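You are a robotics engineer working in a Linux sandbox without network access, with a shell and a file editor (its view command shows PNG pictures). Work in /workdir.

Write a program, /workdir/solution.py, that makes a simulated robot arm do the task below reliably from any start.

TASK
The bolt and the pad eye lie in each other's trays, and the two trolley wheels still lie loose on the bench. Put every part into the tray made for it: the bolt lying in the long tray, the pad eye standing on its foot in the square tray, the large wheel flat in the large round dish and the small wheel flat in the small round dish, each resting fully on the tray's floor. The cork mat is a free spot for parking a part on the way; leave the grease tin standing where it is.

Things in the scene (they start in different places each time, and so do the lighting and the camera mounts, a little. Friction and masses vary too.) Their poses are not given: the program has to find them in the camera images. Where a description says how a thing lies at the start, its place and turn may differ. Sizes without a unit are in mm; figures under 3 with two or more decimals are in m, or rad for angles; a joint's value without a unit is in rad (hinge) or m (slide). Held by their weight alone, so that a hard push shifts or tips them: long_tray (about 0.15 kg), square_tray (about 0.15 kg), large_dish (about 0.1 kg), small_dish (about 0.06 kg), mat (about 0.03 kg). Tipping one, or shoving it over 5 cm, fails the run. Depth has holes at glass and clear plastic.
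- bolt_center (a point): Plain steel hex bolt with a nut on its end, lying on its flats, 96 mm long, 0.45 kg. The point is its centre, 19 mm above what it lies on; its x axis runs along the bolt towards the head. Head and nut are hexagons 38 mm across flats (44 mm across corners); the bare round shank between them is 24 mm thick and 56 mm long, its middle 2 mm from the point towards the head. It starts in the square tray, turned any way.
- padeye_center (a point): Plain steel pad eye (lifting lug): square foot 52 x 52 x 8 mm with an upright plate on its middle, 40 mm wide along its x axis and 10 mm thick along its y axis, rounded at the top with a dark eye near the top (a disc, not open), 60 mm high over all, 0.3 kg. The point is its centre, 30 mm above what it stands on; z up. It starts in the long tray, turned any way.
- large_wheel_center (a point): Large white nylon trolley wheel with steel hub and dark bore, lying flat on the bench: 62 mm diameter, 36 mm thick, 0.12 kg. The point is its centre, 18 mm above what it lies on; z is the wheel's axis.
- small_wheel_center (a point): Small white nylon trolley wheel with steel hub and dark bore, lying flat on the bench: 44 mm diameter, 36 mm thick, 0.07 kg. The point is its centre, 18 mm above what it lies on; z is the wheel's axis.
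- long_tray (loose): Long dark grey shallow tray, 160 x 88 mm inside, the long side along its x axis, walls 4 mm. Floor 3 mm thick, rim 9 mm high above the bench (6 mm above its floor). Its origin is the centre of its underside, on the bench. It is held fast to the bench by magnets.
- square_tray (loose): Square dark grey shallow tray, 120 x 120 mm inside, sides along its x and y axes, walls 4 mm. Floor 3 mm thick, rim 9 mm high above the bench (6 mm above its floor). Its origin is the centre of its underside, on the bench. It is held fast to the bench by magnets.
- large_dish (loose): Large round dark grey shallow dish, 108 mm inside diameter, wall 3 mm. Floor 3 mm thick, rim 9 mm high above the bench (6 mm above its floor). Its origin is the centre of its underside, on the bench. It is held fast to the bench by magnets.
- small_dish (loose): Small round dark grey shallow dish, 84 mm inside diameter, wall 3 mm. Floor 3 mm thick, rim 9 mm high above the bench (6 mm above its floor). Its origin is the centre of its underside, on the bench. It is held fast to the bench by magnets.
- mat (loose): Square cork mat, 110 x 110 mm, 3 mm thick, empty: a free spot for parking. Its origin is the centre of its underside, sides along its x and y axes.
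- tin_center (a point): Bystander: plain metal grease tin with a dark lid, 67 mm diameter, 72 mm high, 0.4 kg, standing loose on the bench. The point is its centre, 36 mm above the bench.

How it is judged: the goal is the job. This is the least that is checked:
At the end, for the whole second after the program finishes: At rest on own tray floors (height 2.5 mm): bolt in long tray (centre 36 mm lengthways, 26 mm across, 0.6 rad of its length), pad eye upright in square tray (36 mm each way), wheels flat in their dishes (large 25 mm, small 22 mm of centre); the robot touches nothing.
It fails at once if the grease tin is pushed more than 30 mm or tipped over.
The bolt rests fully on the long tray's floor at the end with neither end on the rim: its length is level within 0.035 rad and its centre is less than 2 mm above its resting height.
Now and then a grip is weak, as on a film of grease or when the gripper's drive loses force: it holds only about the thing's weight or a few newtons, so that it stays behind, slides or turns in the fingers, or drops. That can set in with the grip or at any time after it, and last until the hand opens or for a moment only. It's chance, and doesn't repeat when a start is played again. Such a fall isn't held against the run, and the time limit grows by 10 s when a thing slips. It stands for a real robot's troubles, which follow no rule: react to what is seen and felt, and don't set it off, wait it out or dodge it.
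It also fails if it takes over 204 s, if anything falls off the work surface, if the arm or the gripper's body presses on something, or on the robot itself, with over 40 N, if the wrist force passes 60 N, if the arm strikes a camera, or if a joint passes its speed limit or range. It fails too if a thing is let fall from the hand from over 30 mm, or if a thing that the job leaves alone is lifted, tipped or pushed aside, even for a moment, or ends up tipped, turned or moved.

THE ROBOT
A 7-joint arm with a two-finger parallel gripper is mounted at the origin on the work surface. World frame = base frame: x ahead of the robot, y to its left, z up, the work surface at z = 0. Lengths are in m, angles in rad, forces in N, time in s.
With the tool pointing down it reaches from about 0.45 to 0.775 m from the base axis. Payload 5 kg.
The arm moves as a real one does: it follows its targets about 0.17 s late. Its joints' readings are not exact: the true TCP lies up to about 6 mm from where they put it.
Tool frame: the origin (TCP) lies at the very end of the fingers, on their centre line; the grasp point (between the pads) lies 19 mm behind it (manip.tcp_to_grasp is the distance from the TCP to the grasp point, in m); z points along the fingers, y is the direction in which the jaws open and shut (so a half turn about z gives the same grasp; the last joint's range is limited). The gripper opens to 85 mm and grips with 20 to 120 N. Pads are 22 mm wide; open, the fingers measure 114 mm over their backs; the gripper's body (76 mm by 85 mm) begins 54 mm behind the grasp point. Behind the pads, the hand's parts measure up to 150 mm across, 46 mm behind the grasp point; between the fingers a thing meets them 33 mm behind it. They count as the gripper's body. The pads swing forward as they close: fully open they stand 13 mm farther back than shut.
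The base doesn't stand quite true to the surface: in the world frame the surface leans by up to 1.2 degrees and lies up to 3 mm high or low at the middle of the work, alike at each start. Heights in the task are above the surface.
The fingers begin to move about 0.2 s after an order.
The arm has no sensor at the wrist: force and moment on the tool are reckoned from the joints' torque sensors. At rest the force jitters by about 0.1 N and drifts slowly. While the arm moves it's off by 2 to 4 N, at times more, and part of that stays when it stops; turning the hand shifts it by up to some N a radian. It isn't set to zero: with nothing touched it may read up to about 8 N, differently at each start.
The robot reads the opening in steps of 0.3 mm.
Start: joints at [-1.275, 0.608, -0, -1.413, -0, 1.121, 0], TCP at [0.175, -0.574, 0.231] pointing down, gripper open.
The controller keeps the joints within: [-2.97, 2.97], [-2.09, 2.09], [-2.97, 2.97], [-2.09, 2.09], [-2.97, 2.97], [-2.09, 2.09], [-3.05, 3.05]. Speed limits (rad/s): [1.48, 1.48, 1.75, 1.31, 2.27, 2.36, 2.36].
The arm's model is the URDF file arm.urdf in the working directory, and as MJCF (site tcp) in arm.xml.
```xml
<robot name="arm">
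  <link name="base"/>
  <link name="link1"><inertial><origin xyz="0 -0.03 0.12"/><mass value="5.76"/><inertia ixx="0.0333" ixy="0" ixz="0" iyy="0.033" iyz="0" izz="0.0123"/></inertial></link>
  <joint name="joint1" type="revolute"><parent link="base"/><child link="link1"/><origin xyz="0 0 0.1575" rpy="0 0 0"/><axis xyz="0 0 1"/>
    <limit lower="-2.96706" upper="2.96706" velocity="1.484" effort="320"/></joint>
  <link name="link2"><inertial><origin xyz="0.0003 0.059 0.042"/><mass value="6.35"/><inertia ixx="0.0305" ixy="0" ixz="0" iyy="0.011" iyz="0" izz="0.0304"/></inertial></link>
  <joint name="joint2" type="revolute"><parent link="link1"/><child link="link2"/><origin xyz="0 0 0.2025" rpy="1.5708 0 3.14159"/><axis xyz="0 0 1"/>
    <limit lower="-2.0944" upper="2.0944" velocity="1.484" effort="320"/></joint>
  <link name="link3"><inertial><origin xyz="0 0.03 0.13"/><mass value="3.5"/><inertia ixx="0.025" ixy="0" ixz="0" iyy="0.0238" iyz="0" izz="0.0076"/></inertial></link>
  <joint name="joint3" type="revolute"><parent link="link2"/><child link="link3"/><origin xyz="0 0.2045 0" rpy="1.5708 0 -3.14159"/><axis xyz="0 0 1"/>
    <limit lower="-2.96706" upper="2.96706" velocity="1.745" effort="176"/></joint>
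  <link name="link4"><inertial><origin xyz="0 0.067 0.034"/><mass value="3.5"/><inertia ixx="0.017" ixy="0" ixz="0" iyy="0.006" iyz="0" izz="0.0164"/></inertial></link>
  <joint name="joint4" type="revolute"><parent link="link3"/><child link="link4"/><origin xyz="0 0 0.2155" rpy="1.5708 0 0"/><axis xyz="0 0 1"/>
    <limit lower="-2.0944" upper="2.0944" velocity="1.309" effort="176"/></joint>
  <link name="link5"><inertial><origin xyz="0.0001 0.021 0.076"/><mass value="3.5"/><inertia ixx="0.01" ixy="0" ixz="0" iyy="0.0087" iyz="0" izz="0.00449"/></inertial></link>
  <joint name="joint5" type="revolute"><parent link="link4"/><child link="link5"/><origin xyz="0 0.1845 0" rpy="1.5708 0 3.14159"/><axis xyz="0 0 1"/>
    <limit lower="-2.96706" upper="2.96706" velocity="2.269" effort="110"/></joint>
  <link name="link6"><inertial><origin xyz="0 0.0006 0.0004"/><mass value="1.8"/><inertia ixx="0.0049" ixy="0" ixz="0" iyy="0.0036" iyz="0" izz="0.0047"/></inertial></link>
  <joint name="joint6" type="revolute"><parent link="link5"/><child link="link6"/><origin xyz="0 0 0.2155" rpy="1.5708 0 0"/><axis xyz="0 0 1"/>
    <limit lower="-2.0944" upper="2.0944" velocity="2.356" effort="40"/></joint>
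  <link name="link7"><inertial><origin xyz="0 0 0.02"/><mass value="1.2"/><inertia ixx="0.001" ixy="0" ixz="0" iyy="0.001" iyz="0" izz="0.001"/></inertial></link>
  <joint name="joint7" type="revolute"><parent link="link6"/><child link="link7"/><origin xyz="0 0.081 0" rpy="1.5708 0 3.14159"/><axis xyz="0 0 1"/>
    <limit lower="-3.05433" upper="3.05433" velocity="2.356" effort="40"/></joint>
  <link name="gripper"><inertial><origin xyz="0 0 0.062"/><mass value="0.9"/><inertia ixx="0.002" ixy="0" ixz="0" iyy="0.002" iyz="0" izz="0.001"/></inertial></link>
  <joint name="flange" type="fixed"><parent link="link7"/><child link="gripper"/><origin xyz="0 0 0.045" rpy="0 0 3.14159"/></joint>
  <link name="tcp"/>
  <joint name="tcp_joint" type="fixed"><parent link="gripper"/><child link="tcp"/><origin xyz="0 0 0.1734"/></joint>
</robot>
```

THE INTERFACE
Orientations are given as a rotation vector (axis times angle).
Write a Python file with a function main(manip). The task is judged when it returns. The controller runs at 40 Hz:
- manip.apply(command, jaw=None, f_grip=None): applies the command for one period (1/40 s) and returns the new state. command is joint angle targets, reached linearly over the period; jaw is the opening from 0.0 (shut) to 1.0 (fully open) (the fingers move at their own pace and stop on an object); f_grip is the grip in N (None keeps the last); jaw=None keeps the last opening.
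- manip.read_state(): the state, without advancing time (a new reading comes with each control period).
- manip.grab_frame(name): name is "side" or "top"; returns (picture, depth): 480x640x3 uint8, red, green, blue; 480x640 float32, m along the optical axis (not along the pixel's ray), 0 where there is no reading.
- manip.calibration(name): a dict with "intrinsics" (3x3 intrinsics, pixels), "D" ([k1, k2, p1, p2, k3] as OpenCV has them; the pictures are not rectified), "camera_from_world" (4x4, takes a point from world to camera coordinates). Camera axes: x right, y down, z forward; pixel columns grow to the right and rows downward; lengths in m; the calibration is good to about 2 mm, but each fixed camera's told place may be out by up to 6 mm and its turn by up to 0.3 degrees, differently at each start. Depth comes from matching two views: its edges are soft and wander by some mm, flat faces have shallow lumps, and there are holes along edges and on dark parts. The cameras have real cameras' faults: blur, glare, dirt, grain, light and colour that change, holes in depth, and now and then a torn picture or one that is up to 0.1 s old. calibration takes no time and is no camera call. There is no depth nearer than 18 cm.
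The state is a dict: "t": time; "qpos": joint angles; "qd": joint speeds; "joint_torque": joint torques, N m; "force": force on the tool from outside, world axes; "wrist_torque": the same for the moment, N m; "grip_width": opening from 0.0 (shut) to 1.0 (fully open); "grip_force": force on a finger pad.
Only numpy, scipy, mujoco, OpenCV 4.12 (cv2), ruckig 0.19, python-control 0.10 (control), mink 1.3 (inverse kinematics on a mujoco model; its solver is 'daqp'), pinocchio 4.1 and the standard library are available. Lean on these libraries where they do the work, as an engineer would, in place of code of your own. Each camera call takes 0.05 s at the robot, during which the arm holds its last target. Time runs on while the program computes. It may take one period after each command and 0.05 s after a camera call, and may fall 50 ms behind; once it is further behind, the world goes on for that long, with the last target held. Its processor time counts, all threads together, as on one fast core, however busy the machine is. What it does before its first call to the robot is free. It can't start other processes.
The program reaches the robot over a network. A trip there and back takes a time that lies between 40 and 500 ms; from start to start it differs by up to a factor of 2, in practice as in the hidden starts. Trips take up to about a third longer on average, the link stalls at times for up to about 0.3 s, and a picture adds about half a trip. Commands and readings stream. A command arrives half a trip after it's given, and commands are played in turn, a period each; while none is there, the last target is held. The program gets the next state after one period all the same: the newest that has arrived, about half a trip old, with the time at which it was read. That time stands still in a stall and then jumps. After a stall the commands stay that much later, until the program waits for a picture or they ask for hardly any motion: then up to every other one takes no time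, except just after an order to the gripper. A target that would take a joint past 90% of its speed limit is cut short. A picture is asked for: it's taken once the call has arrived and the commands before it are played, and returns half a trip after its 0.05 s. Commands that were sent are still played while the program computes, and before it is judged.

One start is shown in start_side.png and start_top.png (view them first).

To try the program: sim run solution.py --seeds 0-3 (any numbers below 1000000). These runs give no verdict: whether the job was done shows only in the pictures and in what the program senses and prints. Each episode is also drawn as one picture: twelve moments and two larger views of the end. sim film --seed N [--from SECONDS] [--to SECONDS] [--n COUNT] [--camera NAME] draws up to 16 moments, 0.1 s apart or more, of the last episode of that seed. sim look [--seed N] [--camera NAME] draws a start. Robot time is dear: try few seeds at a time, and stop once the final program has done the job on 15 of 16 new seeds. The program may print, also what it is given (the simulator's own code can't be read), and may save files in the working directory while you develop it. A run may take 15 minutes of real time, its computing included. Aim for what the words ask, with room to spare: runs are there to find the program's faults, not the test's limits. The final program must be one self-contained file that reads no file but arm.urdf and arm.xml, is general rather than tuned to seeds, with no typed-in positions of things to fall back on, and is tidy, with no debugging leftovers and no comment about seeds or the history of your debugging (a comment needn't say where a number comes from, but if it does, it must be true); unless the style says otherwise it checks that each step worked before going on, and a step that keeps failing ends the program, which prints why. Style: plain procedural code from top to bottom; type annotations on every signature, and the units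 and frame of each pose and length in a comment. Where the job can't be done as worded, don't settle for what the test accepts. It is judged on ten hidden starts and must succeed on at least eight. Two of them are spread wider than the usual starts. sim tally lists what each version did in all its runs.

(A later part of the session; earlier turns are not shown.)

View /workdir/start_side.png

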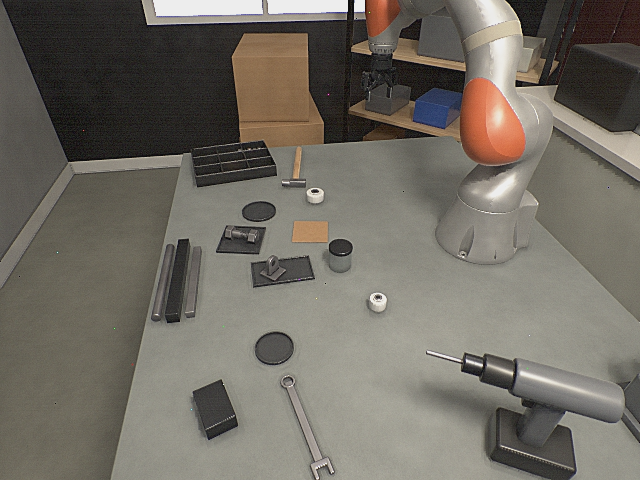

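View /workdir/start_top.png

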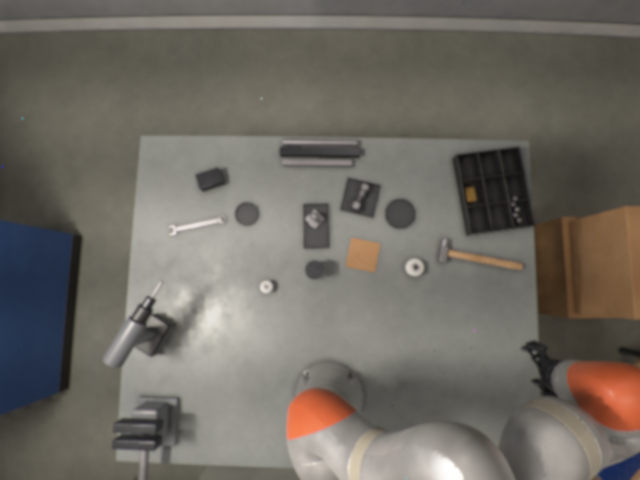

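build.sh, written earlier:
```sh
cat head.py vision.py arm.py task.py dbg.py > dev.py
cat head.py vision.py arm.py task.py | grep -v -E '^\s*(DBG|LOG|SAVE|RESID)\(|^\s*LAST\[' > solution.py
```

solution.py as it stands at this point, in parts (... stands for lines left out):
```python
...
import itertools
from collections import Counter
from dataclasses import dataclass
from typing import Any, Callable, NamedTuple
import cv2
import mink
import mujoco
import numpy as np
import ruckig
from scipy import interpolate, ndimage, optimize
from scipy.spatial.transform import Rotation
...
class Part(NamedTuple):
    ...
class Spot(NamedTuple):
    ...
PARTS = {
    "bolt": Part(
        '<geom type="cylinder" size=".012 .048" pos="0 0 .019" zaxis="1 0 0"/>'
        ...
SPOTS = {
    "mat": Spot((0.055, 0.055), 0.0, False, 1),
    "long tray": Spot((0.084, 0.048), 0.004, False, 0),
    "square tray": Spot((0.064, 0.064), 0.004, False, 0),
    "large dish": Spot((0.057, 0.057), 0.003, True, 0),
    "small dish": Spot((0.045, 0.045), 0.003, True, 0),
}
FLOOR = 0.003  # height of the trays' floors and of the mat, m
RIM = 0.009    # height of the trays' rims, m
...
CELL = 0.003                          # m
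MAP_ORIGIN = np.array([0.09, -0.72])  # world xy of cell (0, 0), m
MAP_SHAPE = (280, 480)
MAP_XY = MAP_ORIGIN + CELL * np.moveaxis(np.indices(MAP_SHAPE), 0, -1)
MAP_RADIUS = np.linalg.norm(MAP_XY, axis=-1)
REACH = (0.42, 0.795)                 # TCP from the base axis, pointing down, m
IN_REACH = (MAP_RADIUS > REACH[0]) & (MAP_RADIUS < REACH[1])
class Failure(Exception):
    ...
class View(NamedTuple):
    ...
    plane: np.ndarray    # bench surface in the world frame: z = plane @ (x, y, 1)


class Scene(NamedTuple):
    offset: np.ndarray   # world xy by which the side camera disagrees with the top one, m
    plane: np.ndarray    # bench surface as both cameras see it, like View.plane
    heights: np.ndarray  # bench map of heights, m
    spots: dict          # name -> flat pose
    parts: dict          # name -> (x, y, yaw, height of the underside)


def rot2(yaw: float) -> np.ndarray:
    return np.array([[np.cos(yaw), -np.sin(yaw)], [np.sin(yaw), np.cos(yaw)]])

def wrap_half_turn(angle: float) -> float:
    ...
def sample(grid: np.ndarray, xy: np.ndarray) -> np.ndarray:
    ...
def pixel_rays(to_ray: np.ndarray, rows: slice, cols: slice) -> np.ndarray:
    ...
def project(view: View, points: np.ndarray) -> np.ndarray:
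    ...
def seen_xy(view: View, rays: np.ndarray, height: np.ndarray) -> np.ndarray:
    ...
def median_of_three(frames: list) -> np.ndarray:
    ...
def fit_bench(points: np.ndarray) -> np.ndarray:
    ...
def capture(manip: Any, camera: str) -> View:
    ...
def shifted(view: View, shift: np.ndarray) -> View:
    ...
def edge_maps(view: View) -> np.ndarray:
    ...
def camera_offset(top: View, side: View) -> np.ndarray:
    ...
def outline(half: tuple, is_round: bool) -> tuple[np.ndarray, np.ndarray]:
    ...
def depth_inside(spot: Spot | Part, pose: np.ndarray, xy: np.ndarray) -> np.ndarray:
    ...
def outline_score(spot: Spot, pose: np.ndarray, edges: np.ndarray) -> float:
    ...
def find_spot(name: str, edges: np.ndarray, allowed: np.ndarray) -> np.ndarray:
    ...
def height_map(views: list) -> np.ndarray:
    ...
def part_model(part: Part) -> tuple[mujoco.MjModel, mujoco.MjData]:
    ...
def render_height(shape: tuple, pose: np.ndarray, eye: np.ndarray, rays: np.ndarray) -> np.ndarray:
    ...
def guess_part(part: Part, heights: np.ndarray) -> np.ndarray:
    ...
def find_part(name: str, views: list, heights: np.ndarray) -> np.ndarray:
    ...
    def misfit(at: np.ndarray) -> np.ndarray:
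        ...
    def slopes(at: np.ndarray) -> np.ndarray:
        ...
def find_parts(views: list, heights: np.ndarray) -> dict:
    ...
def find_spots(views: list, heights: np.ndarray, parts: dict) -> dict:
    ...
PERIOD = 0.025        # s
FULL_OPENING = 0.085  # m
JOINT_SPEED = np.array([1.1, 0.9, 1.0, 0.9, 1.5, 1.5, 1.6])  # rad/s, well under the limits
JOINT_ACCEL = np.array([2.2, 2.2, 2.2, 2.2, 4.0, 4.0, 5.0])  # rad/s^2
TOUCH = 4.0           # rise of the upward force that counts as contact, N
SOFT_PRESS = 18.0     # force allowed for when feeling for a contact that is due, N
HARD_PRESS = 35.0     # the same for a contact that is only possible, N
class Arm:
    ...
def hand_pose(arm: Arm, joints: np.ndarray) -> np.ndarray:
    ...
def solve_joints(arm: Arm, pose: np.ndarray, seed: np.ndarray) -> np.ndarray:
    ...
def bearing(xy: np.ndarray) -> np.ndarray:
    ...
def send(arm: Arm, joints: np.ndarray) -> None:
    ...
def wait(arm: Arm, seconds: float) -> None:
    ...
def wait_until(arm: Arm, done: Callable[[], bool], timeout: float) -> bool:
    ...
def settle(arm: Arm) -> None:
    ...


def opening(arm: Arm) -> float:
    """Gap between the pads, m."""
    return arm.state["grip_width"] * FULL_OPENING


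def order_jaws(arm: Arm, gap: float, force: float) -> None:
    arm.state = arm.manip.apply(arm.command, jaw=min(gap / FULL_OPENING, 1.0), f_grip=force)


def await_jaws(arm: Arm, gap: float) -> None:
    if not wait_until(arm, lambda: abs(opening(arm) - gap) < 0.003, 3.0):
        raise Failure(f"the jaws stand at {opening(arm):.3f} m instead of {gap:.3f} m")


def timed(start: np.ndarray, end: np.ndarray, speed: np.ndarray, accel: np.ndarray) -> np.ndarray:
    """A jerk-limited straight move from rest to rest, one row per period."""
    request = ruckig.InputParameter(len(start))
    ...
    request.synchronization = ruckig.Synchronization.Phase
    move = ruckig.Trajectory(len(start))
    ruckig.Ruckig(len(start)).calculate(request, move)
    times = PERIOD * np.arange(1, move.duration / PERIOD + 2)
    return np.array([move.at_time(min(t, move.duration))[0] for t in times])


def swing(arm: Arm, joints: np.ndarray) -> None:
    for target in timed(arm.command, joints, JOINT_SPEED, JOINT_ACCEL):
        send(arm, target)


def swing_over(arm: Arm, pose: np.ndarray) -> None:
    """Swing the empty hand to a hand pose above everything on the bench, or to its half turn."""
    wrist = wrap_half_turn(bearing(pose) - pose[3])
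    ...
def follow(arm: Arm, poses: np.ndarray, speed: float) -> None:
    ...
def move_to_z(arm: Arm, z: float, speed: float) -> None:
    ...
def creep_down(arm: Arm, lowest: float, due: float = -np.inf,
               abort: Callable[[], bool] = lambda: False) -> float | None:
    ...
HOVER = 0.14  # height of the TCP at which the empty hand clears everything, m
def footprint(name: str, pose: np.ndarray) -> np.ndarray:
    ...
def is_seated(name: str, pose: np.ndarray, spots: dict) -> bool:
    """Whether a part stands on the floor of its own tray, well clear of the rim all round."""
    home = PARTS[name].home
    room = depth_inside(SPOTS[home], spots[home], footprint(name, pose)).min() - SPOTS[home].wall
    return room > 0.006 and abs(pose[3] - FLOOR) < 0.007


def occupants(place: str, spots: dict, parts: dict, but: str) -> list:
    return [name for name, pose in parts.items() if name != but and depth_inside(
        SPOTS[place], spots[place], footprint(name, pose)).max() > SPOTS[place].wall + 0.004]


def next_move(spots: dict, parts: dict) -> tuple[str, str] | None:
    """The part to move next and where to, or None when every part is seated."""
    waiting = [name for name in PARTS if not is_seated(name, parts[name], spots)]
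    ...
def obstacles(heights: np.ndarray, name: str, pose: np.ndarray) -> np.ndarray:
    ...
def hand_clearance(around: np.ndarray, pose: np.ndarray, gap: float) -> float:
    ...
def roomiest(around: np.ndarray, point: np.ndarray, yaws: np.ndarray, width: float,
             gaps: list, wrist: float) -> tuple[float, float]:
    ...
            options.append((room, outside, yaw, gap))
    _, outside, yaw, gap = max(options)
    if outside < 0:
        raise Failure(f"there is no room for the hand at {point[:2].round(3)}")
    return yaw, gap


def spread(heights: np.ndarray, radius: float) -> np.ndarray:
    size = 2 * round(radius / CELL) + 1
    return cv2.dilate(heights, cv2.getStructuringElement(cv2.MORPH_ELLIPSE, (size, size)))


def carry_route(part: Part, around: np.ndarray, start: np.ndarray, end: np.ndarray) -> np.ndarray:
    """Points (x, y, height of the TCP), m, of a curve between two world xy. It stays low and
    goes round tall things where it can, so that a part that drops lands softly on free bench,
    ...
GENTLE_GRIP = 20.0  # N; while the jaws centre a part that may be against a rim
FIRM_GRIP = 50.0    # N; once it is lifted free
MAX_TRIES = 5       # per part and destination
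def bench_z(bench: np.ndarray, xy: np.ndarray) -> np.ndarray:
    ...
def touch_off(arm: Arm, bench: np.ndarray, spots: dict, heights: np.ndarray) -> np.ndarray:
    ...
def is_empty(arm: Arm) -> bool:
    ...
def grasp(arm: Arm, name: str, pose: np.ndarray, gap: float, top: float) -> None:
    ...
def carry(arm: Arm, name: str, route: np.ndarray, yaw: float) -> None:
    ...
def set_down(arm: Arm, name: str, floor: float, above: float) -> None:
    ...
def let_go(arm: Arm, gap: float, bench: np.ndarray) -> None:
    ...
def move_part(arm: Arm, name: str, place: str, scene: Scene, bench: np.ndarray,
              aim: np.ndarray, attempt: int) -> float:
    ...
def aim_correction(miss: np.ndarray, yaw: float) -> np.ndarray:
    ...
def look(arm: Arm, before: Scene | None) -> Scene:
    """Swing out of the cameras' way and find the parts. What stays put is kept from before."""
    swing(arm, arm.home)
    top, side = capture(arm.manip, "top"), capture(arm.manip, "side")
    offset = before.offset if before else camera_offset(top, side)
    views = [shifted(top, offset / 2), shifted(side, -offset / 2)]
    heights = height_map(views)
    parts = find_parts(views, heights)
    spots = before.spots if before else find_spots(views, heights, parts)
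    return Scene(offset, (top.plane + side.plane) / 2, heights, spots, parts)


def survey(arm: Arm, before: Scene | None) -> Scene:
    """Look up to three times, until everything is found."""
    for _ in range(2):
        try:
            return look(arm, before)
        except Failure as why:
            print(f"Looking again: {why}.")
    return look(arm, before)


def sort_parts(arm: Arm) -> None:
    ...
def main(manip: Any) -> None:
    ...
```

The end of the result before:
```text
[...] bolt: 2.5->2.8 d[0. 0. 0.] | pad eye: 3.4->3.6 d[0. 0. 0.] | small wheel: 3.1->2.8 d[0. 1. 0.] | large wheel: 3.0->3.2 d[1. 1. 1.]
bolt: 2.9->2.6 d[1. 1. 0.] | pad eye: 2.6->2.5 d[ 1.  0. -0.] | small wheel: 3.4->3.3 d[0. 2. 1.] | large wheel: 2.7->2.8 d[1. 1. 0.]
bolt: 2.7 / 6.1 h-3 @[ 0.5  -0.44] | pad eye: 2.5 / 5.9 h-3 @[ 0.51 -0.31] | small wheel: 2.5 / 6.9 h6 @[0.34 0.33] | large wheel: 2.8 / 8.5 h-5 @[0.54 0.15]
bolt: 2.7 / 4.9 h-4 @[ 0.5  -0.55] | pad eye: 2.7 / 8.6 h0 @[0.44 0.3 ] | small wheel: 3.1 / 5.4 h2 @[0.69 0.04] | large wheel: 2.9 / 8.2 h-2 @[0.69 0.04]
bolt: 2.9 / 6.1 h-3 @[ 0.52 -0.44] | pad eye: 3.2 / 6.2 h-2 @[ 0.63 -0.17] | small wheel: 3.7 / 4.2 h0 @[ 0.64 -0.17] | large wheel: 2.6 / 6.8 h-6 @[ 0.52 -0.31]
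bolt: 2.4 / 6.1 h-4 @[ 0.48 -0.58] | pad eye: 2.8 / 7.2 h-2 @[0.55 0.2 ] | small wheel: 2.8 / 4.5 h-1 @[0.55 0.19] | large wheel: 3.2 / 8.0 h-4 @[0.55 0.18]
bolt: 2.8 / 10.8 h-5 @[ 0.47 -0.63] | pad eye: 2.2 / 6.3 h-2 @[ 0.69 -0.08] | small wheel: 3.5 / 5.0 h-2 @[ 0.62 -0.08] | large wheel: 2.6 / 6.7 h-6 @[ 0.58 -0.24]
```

```bash
cd /workdir; python - <<'E'
def sub(s,a,b):
    assert a in s,a
    return s.replace(a,b)
s=open('vision.py').read()
s=sub(s,"    spots: dict          # name","    clutter: np.ndarray  # bench map, true where something stands that is not a part\n    spots: dict          # name")
open('vision.py','w').write(s)
s=open('task.py').read()
i=s.index("    parts = find_parts(views, heights)");j=s.index("def survey")
s=s[:i]+'''    if before:
        return before._replace(heights=heights, parts=find_parts(views, heights * ~before.clutter))
    parts = find_parts(views, heights)
    clutter = np.all([obstacles(heights, name, pose) > 0 for name, pose in parts.items()], axis=0)
    return Scene(offset, (top.plane + side.plane) / 2, heights, clutter,
                 find_spots(views, heights, parts), parts)


'''+s[j:]
s=sub(s,"def occupants(place: str, spots: dict, parts: dict, but: str) -> list:\n",'def occupants(place: str, spots: dict, parts: dict, but: str) -> list:\n    """Names of the parts, but one, that reach into a spot."""\n')
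s=sub(s,"def spread(heights: np.ndarray, radius: float) -> np.ndarray:\n",'def spread(heights: np.ndarray, radius: float) -> np.ndarray:\n    """The greatest height within radius, m, of each map cell."""\n')
open('task.py','w').write(s)
s=open('arm.py').read()
s=sub(s,"def order_jaws(arm: Arm, gap: float, force: float) -> None:\n",'def order_jaws(arm: Arm, gap: float, force: float) -> None:\n    """Start the jaws towards a gap, m, with a grip force, N."""\n')
s=sub(s,"def await_jaws(arm: Arm, gap: float) -> None:\n",'def await_jaws(arm: Arm, gap: float) -> None:\n    """Wait until the jaws have reached a gap, m."""\n')
s=sub(s,"def swing(arm: Arm, joints: np.ndarray) -> None:\n",'def swing(arm: Arm, joints: np.ndarray) -> None:\n    """Move straight in joint space to the given angles, rad."""\n')
open('arm.py','w').write(s)
E
sh build.sh; sed -n '/^# -* arm/,$p' solution.py; awk 'length>101' solution.py; sim run solution.py --seeds 100-103
```

```text
# ---------------------------------------------------------------- arm

PERIOD = 0.025        # s
FULL_OPENING = 0.085  # m
JOINT_SPEED = np.array([1.1, 0.9, 1.0, 0.9, 1.5, 1.5, 1.6])  # rad/s, well under the limits
JOINT_ACCEL = np.array([2.2, 2.2, 2.2, 2.2, 4.0, 4.0, 5.0])  # rad/s^2
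TOUCH = 4.0           # rise of the upward force that counts as contact, N
SOFT_PRESS = 18.0     # force allowed for when feeling for a contact that is due, N
HARD_PRESS = 35.0     # the same for a contact that is only possible, N


@dataclass
class Arm:
    manip: Any
    kinematics: mink.Configuration
    state: dict          # newest reading
    command: np.ndarray  # last joint targets, rad
    home: np.ndarray     # joint angles at which the arm is out of the cameras' way, rad


def hand_pose(arm: Arm, joints: np.ndarray) -> np.ndarray:
    """Hand pose (x, y, z, yaw) at the given joint angles."""
    arm.kinematics.update(joints)
    tcp = arm.kinematics.get_transform_frame_to_world("tcp", "site").as_matrix()
    return np.r_[tcp[:3, 3], np.arctan2(tcp[1, 0], tcp[0, 0])]


def solve_joints(arm: Arm, pose: np.ndarray, seed: np.ndarray) -> np.ndarray:
    """Joint angles near seed for a hand pose, with the elbow kept straight up."""
    task = mink.FrameTask("tcp", "site", position_cost=1.0, orientation_cost=0.5)
    down = mink.SO3.from_rpy_radians(np.pi, 0.0, pose[3])
    task.set_target(mink.SE3.from_rotation_and_translation(down, pose[:3]))
    elbow = mink.PostureTask(arm.kinematics.model, cost=[0, 0, 0.1, 0, 0, 0, 0])
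    elbow.set_target(np.zeros(7))
    arm.kinematics.update(seed)
    for _ in range(40):
        if np.abs(task.compute_error(arm.kinematics)).max() < 1e-5:
            return arm.kinematics.q.copy()
        step = mink.solve_ik(arm.kinematics, [task, elbow], 1.0, "daqp", damping=1e-5)
        arm.kinematics.integrate_inplace(step / max(1.0, np.abs(step).max() / 0.4), 1.0)
    raise Failure(f"the hand cannot reach {pose[:3].round(3)}")


def bearing(xy: np.ndarray) -> np.ndarray:
    """Direction of world points xy from the base. The last joint stands at bearing - yaw."""
    return np.arctan2(xy[..., 1], xy[..., 0])


def send(arm: Arm, joints: np.ndarray) -> None:
    arm.command = joints
    arm.state = arm.manip.apply(joints)


def wait(arm: Arm, seconds: float) -> None:
    for _ in range(round(seconds / PERIOD)):
        send(arm, arm.command)


def wait_until(arm: Arm, done: Callable[[], bool], timeout: float) -> bool:
    for _ in range(round(timeout / PERIOD)):
        send(arm, arm.command)
        if done():
            return True
    return False


def settle(arm: Arm) -> None:
    """Hold the target until the readings show the arm at rest on it."""
    if not wait_until(arm, lambda: np.abs(arm.state["qpos"] - arm.command).max() < 0.003
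                      and np.abs(arm.state["qd"]).max() < 0.006, 3.0):
        raise Failure("the arm does not come to rest on its target")


def opening(arm: Arm) -> float:
    """Gap between the pads, m."""
    return arm.state["grip_width"] * FULL_OPENING


def order_jaws(arm: Arm, gap: float, force: float) -> None:
    """Start the jaws towards a gap, m, with a grip force, N."""
    arm.state = arm.manip.apply(arm.command, jaw=min(gap / FULL_OPENING, 1.0), f_grip=force)


def await_jaws(arm: Arm, gap: float) -> None:
    """Wait until the jaws have reached a gap, m."""
    if not wait_until(arm, lambda: abs(opening(arm) - gap) < 0.003, 3.0):
        raise Failure(f"the jaws stand at {opening(arm):.3f} m instead of {gap:.3f} m")


def timed(start: np.ndarray, end: np.ndarray, speed: np.ndarray, accel: np.ndarray) -> np.ndarray:
    """A jerk-limited straight move from rest to rest, one row per period."""
    request = ruckig.InputParameter(len(start))
    request.current_position, request.target_position = list(start), list(end)
    request.max_velocity, request.max_acceleration = list(speed), list(accel)
    request.max_jerk = list(8 * np.asarray(accel))
    request.synchronization = ruckig.Synchronization.Phase
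    move = ruckig.Trajectory(len(start))
    ruckig.Ruckig(len(start)).calculate(request, move)
    times = PERIOD * np.arange(1, move.duration / PERIOD + 2)
    return np.array([move.at_time(min(t, move.duration))[0] for t in times])


def swing(arm: Arm, joints: np.ndarray) -> None:
    """Move straight in joint space to the given angles, rad."""
    for target in timed(arm.command, joints, JOINT_SPEED, JOINT_ACCEL):
        send(arm, target)


def swing_over(arm: Arm, pose: np.ndarray) -> None:
    """Swing the empty hand to a hand pose above everything on the bench, or to its half turn."""
    wrist = wrap_half_turn(bearing(pose) - pose[3])
    seed = np.r_[bearing(pose), arm.home[1:6], wrist]
    swing(arm, solve_joints(arm, np.r_[pose[:3], bearing(pose) - wrist], seed))


def follow(arm: Arm, poses: np.ndarray, speed: float) -> None:
    """Move along closely spaced hand poses, the first being the present one, at up to speed,
    m/s, and slower where a joint needs it."""
    joints = [arm.command]
    for pose in poses[1:]:
        joints.append(solve_joints(arm, pose, joints[-1]))
    seconds = np.maximum(np.linalg.norm(np.diff(poses[:, :3], axis=0), axis=1) / speed,
                         (np.abs(np.diff(joints, axis=0)) / JOINT_SPEED).max(axis=1))
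    clock = np.r_[0, np.cumsum(seconds + 1e-6)]
    path = interpolate.make_interp_spline(clock, joints, k=1)
    for at in timed([0.0], [clock[-1]], [1.0], [3.0])[:, 0]:
        send(arm, path(at))


def move_to_z(arm: Arm, z: float, speed: float) -> None:
    """Move the hand straight up or down to world z, m, at up to speed, m/s."""
    pose = hand_pose(arm, arm.command)
    count = 2 + int(abs(z - pose[2]) / 0.008)
    follow(arm, np.linspace(pose, [pose[0], pose[1], z, pose[3]], count), speed)


def creep_down(arm: Arm, lowest: float, due: float = -np.inf,
               abort: Callable[[], bool] = lambda: False) -> float | None:
    """Feel downward as far as world z lowest, m, more softly below z due. Returns the z at which
    the hand met something, and holds there, or None if it met nothing or abort() came true.

    The arm is stiff and its readings come late, so the target is kept only so far ahead of the
    measured TCP as would press with the allowed force. That bounds the force at any delay."""
    settle(arm)
    wait(arm, 0.1)
    pose = hand_pose(arm, arm.command)
    stiffness = 23e3 * (0.6 / np.hypot(*pose[:2])) ** 2.5  # vertical, N/m; fitted to test presses
    hard, soft = HARD_PRESS / stiffness, SOFT_PRESS / stiffness
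    step = hard * PERIOD / 0.35  # m per period; a shorter delay than 0.35 s gains no more speed
    free = arm.state["force"][2]
    for _ in range(round(40.0 / PERIOD)):
        z = hand_pose(arm, arm.state["qpos"])[2]
        if arm.state["force"][2] - free > TOUCH:
            pose[2] = z
            send(arm, solve_joints(arm, pose, arm.command))
            return z
        if z < lowest or abort():
            return None
        pose[2] = min(pose[2], max(pose[2] - step, z - hard, min(z - soft, due)))
        send(arm, solve_joints(arm, pose, arm.command))
    raise Failure("the hand is stuck on its way down")

# ---------------------------------------------------------------- planning

HOVER = 0.14  # height of the TCP at which the empty hand clears everything, m


def footprint(name: str, pose: np.ndarray) -> np.ndarray:
    """World xy, m, of points around a part's footprint."""
    part = PARTS[name]
    return pose[:2] + outline(part.half, part.is_round)[0] @ rot2(pose[2]).T


def is_seated(name: str, pose: np.ndarray, spots: dict) -> bool:
    """Whether a part stands on the floor of its own tray, well clear of the rim all round."""
    home = PARTS[name].home
    room = depth_inside(SPOTS[home], spots[home], footprint(name, pose)).min() - SPOTS[home].wall
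    return room > 0.006 and abs(pose[3] - FLOOR) < 0.007


def occupants(place: str, spots: dict, parts: dict, but: str) -> list:
    """Names of the parts, but one, that reach into a spot."""
    return [name for name, pose in parts.items() if name != but and depth_inside(
        SPOTS[place], spots[place], footprint(name, pose)).max() > SPOTS[place].wall + 0.004]


def next_move(spots: dict, parts: dict) -> tuple[str, str] | None:
    """The part to move next and where to, or None when every part is seated."""
    waiting = [name for name in PARTS if not is_seated(name, parts[name], spots)]
    if not waiting:
        return None
    name = waiting[0]
    in_the_way = occupants(PARTS[name].home, spots, parts, name)
    if not in_the_way:
        return name, PARTS[name].home
    for place in (PARTS[in_the_way[0]].home, "mat"):
        if not occupants(place, spots, parts, in_the_way[0]):
            return in_the_way[0], place
    raise Failure(f"there is no free spot for the {in_the_way[0]}")


def obstacles(heights: np.ndarray, name: str, pose: np.ndarray) -> np.ndarray:
    """The height map, m, without one part, and without the depth noise below rim height."""
    part = PARTS[name]
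    others = depth_inside(part, pose, MAP_XY) < -0.012
    return np.where(others & (heights > RIM + 0.004), heights, 0.0).astype(np.float32)


def hand_clearance(around: np.ndarray, pose: np.ndarray, gap: float) -> float:
    """Sideways room, m, between the obstacles and a hand at (x, y, height, yaw) with its jaws
    gap m open."""
    boxes = [  # half sizes along the tool's x and y, and how far above the TCP each begins, m
        (0.014, gap / 2 + 0.015, 0.0), (0.020, gap / 2 + 0.024, 0.035),
        (0.020, gap / 4 + 0.054, 0.055), (0.043, 0.043, 0.070), (0.07, 0.07, 0.16)]
    cells = (around > 0) & (np.abs(MAP_XY - pose[:2]).max(axis=-1) < 0.13)
    local = np.abs((MAP_XY[cells] - pose[:2]) @ rot2(pose[3]))
    return min((local[around[cells] > pose[2] + rise - 0.003] - [x, y]).max(axis=1).min(initial=1.0)
               for x, y, rise in boxes)


def roomiest(around: np.ndarray, point: np.ndarray, yaws: np.ndarray, width: float,
             gaps: list, wrist: float) -> tuple[float, float]:
    """Of the given yaws and jaw gaps, m, for the hand at point (x, y, height) around a part
    width m thick, the pair with most room inside and outside the fingers. Among equals, the one
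    that leaves the last joint nearest to wrist."""
    options = []
    for yaw in yaws:
        turn = abs(wrap_half_turn(bearing(point) - yaw - wrist))
        for gap in gaps:
            outside = hand_clearance(around, np.r_[point, yaw], gap)
            room = min(outside, (gap - width) / 2) + 0.2 * min(outside, 0.03) - 0.001 * turn
            options.append((room, outside, yaw, gap))
    _, outside, yaw, gap = max(options)
    if outside < 0:
        raise Failure(f"there is no room for the hand at {point[:2].round(3)}")
    return yaw, gap


def spread(heights: np.ndarray, radius: float) -> np.ndarray:
    """The greatest height within radius, m, of each map cell."""
    size = 2 * round(radius / CELL) + 1
    return cv2.dilate(heights, cv2.getStructuringElement(cv2.MORPH_ELLIPSE, (size, size)))


def carry_route(part: Part, around: np.ndarray, start: np.ndarray, end: np.ndarray) -> np.ndarray:
    """Points (x, y, height of the TCP), m, of a curve between two world xy. It stays low and
    goes round tall things where it can, so that a part that drops lands softly on free bench,
    and is high enough that a part slid to the fingertips still clears what it passes."""
    radius = max(np.hypot(*part.half), part.width / 2 + 0.02) + 0.014
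    needed = np.maximum(np.maximum(spread(around, radius), RIM) + part.top + 0.006,
                        spread(around, 0.095) - 0.02)
    u = np.linspace(0, 1, 70)[:, None]
    across = (end - start) @ rot2(np.pi / 2)
    bends = [0.0, 0.2, -0.2, 0.4, -0.4, 0.7, -0.7]
    best, route = np.inf, None
    for first, second in itertools.product(bends, bends):
        xy = start + u * (end - start) + 3 * u * (1 - u) * ((1 - u) * first + u * second) * across
        reach = np.linalg.norm(xy, axis=1)
        if reach.min() < min(REACH[0] + 0.01, reach[0], reach[-1]) - 0.002 or reach.max() > REACH[1]:
            continue
        steps = np.linalg.norm(np.gradient(xy, axis=0), axis=1)
        height = sample(needed, xy)
        cost = steps @ (1 + 80 * (height - needed.min()))
        if cost < best:
            way = np.cumsum(steps)
            ramps = (height - 0.7 * np.maximum(np.abs(way[:, None] - way) - 0.015, 0)).max(axis=1)
            best, route = cost, np.c_[xy, np.maximum(ndimage.gaussian_filter1d(ramps, 1.5), height)]
    if route is None:
        raise Failure("there is no route within reach")
    return route


# ---------------------------------------------------------------- the job

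GENTLE_GRIP = 20.0  # N; while the jaws centre a part that may be against a rim
FIRM_GRIP = 50.0    # N; once it is lifted free
MAX_TRIES = 5       # per part and destination


def bench_z(bench: np.ndarray, xy: np.ndarray) -> np.ndarray:
    """World z, m, of the bench plane at world points xy."""
    return xy[..., :2] @ bench[:2] + bench[2]


def touch_off(arm: Arm, bench: np.ndarray, spots: dict, heights: np.ndarray) -> np.ndarray:
    """Touch the floor of an empty spot with the shut fingers, far out where the arm is softest.
    Returns the bench plane moved to the z at which the arm finds it."""
    xy = max((spots[name][:2] for name in ("mat", "large dish", "small dish")), key=np.linalg.norm)
    around = np.where(heights > RIM + 0.004, heights, 0.0)
    yaw, _ = roomiest(around, np.r_[xy, FLOOR], np.arange(0, np.pi, np.pi / 4), 0.0, [0.0], 0.0)
    expected = bench_z(bench, xy) + FLOOR
    order_jaws(arm, 0.0, GENTLE_GRIP)
    swing_over(arm, np.r_[xy, expected + HOVER, yaw])
    await_jaws(arm, 0.0)
    move_to_z(arm, expected + 0.017, 0.2)
    found = creep_down(arm, expected - 0.014, due=expected + 0.01)
    move_to_z(arm, expected + HOVER, 0.25)
    if found is None:
        raise Failure("the fingers did not meet the bench where the cameras see it")
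    return bench + [0, 0, found - expected]


def is_empty(arm: Arm) -> bool:
    """Whether the jaws have shut on nothing."""
    return opening(arm) < 0.004


def grasp(arm: Arm, name: str, pose: np.ndarray, gap: float, top: float) -> None:
    """Come down to a hand pose with the jaws gap m open and grip the part there, whose top is
    at world z top, m."""
    part = PARTS[name]
    order_jaws(arm, gap, GENTLE_GRIP)
    swing_over(arm, np.r_[pose[:2], top - part.top + HOVER, pose[3]])
    await_jaws(arm, gap)
    if gap - part.width < 0.028:
        # Little room between the jaws: feel the fingertips past the top of the part. They stand
        # back from the TCP by up to 13 mm, the more the wider they are open.
        tips_at_top = top - 0.013 * (gap / FULL_OPENING) ** 2.7
        move_to_z(arm, tips_at_top + 0.004, 0.2)
        if creep_down(arm, tips_at_top - 0.004) is not None:
            raise Failure(f"a finger came down on the {name}")
    move_to_z(arm, pose[2], 0.15)
    settle(arm)
    order_jaws(arm, 0.0, GENTLE_GRIP)
    wait_until(arm, lambda: opening(arm) < part.width + 0.002, 2.0)
    wait(arm, 0.25)
    if abs(opening(arm) - part.width) > 0.006:
        raise Failure(f"the jaws shut to {opening(arm):.3f} m, which is not the {name}")


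def carry(arm: Arm, name: str, route: np.ndarray, yaw: float) -> None:
    """Lift the gripped part and take it along a route (world x, y, z of the TCP, m), turning the
    hand to yaw or to its half turn."""
    move_to_z(arm, route[0, 2], 0.08)
    settle(arm)
    if is_empty(arm):
        raise Failure(f"the {name} stayed behind")
    order_jaws(arm, 0.0, FIRM_GRIP)
    wrist = arm.command[6] + wrap_half_turn(bearing(route[-1]) - yaw - arm.command[6])
    if abs(wrist) > 2.9:
        wrist -= np.copysign(np.pi, wrist)
    yaws = bearing(route) - np.linspace(arm.command[6], wrist, len(route))
    follow(arm, np.c_[route, yaws], 0.18)
    if is_empty(arm):
        raise Failure(f"the {name} dropped on the way")


def set_down(arm: Arm, name: str, floor: float, above: float) -> None:
    """Lower the part onto a floor at world z, m. It was gripped with the TCP above m over its
    underside, but may have slid, turned or dropped since, so the hand feels its way from the
    full height of the part."""
    move_to_z(arm, floor + PARTS[name].top + 0.003, 0.06)
    due = floor + above
    found = creep_down(arm, due - 0.005, due=due + 0.002, abort=lambda: is_empty(arm))
    if is_empty(arm):
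        raise Failure(f"the {name} dropped before it was set down")
    if found is None or found > due + 0.005:
        print(f"The {name} slid in the fingers.")


def let_go(arm: Arm, gap: float, bench: np.ndarray) -> None:
    """Open the jaws to at least gap, m, unless they are shut on nothing, and rise clear."""
    if not is_empty(arm):
        gap = min(max(gap, opening(arm) + 0.006), FULL_OPENING)
        order_jaws(arm, gap, GENTLE_GRIP)
        await_jaws(arm, gap)
    hand = hand_pose(arm, arm.command)
    move_to_z(arm, max(hand[2], bench_z(bench, hand) + HOVER), 0.25)


def move_part(arm: Arm, name: str, place: str, scene: Scene, bench: np.ndarray,
              aim: np.ndarray, attempt: int) -> float:
    """Take a part to the middle of a spot, adding aim (world xy, m) to what the cameras say, and
    return the hand's yaw there. The whole move is planned before the part is touched, and however
    it goes the hand ends empty and clear of the bench."""
    part, pose, target = PARTS[name], scene.parts[name], scene.spots[place]
    around = obstacles(scene.heights, name, pose)
    on_spot = any(depth_inside(SPOTS[s], at, pose[:2]) > 0 for s, at in scene.spots.items())
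    under = pose[3] if pose[3] > RIM else FLOOR * on_spot  # height of its underside, m
    height = max(under + part.tcp, RIM + 0.003)            # of the TCP when gripping, m
    above = height - under

    # A wheel can be taken at any yaw; each new attempt prefers another.
    any_turn = np.arange(0, np.pi, np.pi / 12)
    gaps = [min(part.width + extra, FULL_OPENING) for extra in (0.04, 0.03, 0.02)]
    pick_yaw, pick_gap = roomiest(around, np.r_[pose[:2], height],
                                  any_turn if part.is_round else pose[2:3], part.width, gaps, attempt)
    turns = any_turn if part.is_round else [0, np.pi / 2] if part.half[0] == part.half[1] else [0]
    place_yaw, place_gap = roomiest(around, np.r_[target[:2], FLOOR + above],
                                    target[2] + np.array(turns), part.width, gaps[-1:],
                                    bearing(pose) - pick_yaw)
    route = carry_route(part, around, pose[:2], target[:2])
    route[:, :2] += aim
    route[:, 2] += bench_z(bench, route)

    surface = bench_z(bench, pose)
    try:
        grasp(arm, name, np.r_[pose[:2] + aim, surface + height, pick_yaw], pick_gap,
              surface + under + part.top)
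        carry(arm, name, route, place_yaw)
        set_down(arm, name, bench_z(bench, target) + FLOOR, above)
    finally:
        let_go(arm, place_gap, bench)
    return place_yaw


def aim_correction(miss: np.ndarray, yaw: float) -> np.ndarray:
    """What to add to the aim after a part set down at hand yaw is seen miss (world xy, m) from
    its target. The jaws centre a part, so along their travel the miss is the arm's offset from
    the cameras; a large one has some other cause."""
    travel = rot2(yaw)[:, 1]
    return -0.7 * (miss @ travel) * travel * (np.linalg.norm(miss) < 0.018)


def look(arm: Arm, before: Scene | None) -> Scene:
    """Swing out of the cameras' way and find the parts. What stays put is kept from before."""
    swing(arm, arm.home)
    top, side = capture(arm.manip, "top"), capture(arm.manip, "side")
    offset = before.offset if before else camera_offset(top, side)
    views = [shifted(top, offset / 2), shifted(side, -offset / 2)]
    heights = height_map(views)
    if before:
        return before._replace(heights=heights, parts=find_parts(views, heights * ~before.clutter))
    parts = find_parts(views, heights)
    clutter = np.all([obstacles(heights, name, pose) > 0 for name, pose in parts.items()], axis=0)
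    return Scene(offset, (top.plane + side.plane) / 2, heights, clutter,
                 find_spots(views, heights, parts), parts)


def survey(arm: Arm, before: Scene | None) -> Scene:
    """Look up to three times, until everything is found."""
    for _ in range(2):
        try:
            return look(arm, before)
        except Failure as why:
            print(f"Looking again: {why}.")
    return look(arm, before)


def sort_parts(arm: Arm) -> None:
    """Move one part at a time, each move chosen from a fresh look, until all are seated."""
    scene = survey(arm, None)
    bench = touch_off(arm, scene.plane, scene.spots, scene.heights)
    aim = np.zeros(2)  # world xy from where the cameras see a thing to where the arm finds it, m
    tries = Counter()
    while move := next_move(scene.spots, scene.parts):
        name, place = move
        if tries[move] == MAX_TRIES:
            raise Failure(f"the {name} did not get to the {place} in {MAX_TRIES} tries")
        print(f"{arm.state['t']:5.1f} s: moving the {name} to the {place}.")
        try:
            yaw = move_part(arm, name, place, scene, bench, aim, tries[move])
        except Failure as why:
            yaw = None
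            print(f"That did not work: {why}.")
        tries[move] += 1
        scene = survey(arm, scene)
        if yaw is not None:
            aim += aim_correction(scene.parts[name][:2] - scene.spots[place][:2], yaw)


def main(manip: Any) -> None:
    kinematics = mink.Configuration(mujoco.MjModel.from_xml_path("arm.xml"))
    state = manip.read_state()
    start = np.array(state["qpos"])
    try:
        sort_parts(Arm(manip, kinematics, state, start, start))
    except Failure as why:
        print(f"Stopped: {why}.")
    else:
        print("Done: the cameras show every part seated in its own tray.")
                                  any_turn if part.is_round else pose[2:3], part.width, gaps, attempt)
seed 100: ran (146.75 s, 4.89 s of it while the program computed)
  peaks (forces smoothed over 0.04 s; joint_speed as a share of its limit): {'wrist_N': 19.19, 'joint_speed': 0.74}
  printed:
     10.1 s: moving the pad eye to the mat.
    That did not work: the pad eye stayed behind.
     18.5 s: moving the pad eye to the mat.
    That did not work: the pad eye stayed behind.
     30.0 s: moving the pad eye to the mat.
     56.5 s: moving the bolt to the long tray.
     78.8 s: moving the pad eye to the square tray.
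     97.3 s: moving the small wheel to the small dish.
    119.7 s: moving the large wheel to the large dish.
    Done: the cameras show every part seated in its own tray.
seed 101: ran (133.37 s, 3.71 s of it while the program computed)
  peaks (forces smoothed over 0.04 s; joint_speed as a share of its limit): {'wrist_N': 17.49, 'joint_speed': 0.74}
  printed:
     13.3 s: moving the pad eye to the mat.
     36.6 s: moving the bolt to the long tray.
     59.5 s: moving the pad eye to the square tray.
     78.2 s: moving the small wheel to the small dish.
    100.2 s: moving the large wheel to the large dish.
    Done: the cameras show every part seated in its own tray.
seed 102: ran (149.65 s, 3.75 s of it while the program computed)
  peaks (forces smoothed over 0.04 s; joint_speed as a share of its limit): {'wrist_N': 21.99, 'joint_speed': 0.74}
  printed:
     16.6 s: moving the pad eye to the mat.
     39.7 s: moving the bolt to the long tray.
     65.0 s: moving the pad eye to the square tray.
     88.2 s: moving the small wheel to the small dish.
    111.1 s: moving the large wheel to the large dish.
    Done: the cameras show every part seated in its own tray.
seed 103: ran (9.92 s, 1.41 s of it while the program computed)
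  peaks (forces smoothed over 0.04 s; joint_speed as a share of its limit): {'wrist_N': 0.03, 'joint_speed': 0.0}
  printed:
    Looking again: cannot find the pad eye standing as it should.
    Looking again: cannot find the pad eye standing as it should.
    Stopped: cannot find the pad eye standing as it should.
seed 100 drawn, picture: /workdir/pics/film_25_100.png
seed 101 drawn, picture: /workdir/pics/film_25_101.png
seed 102 drawn, picture: /workdir/pics/film_25_102.png
seed 103 drawn, picture: /workdir/pics/film_25_103.png
4 run
```

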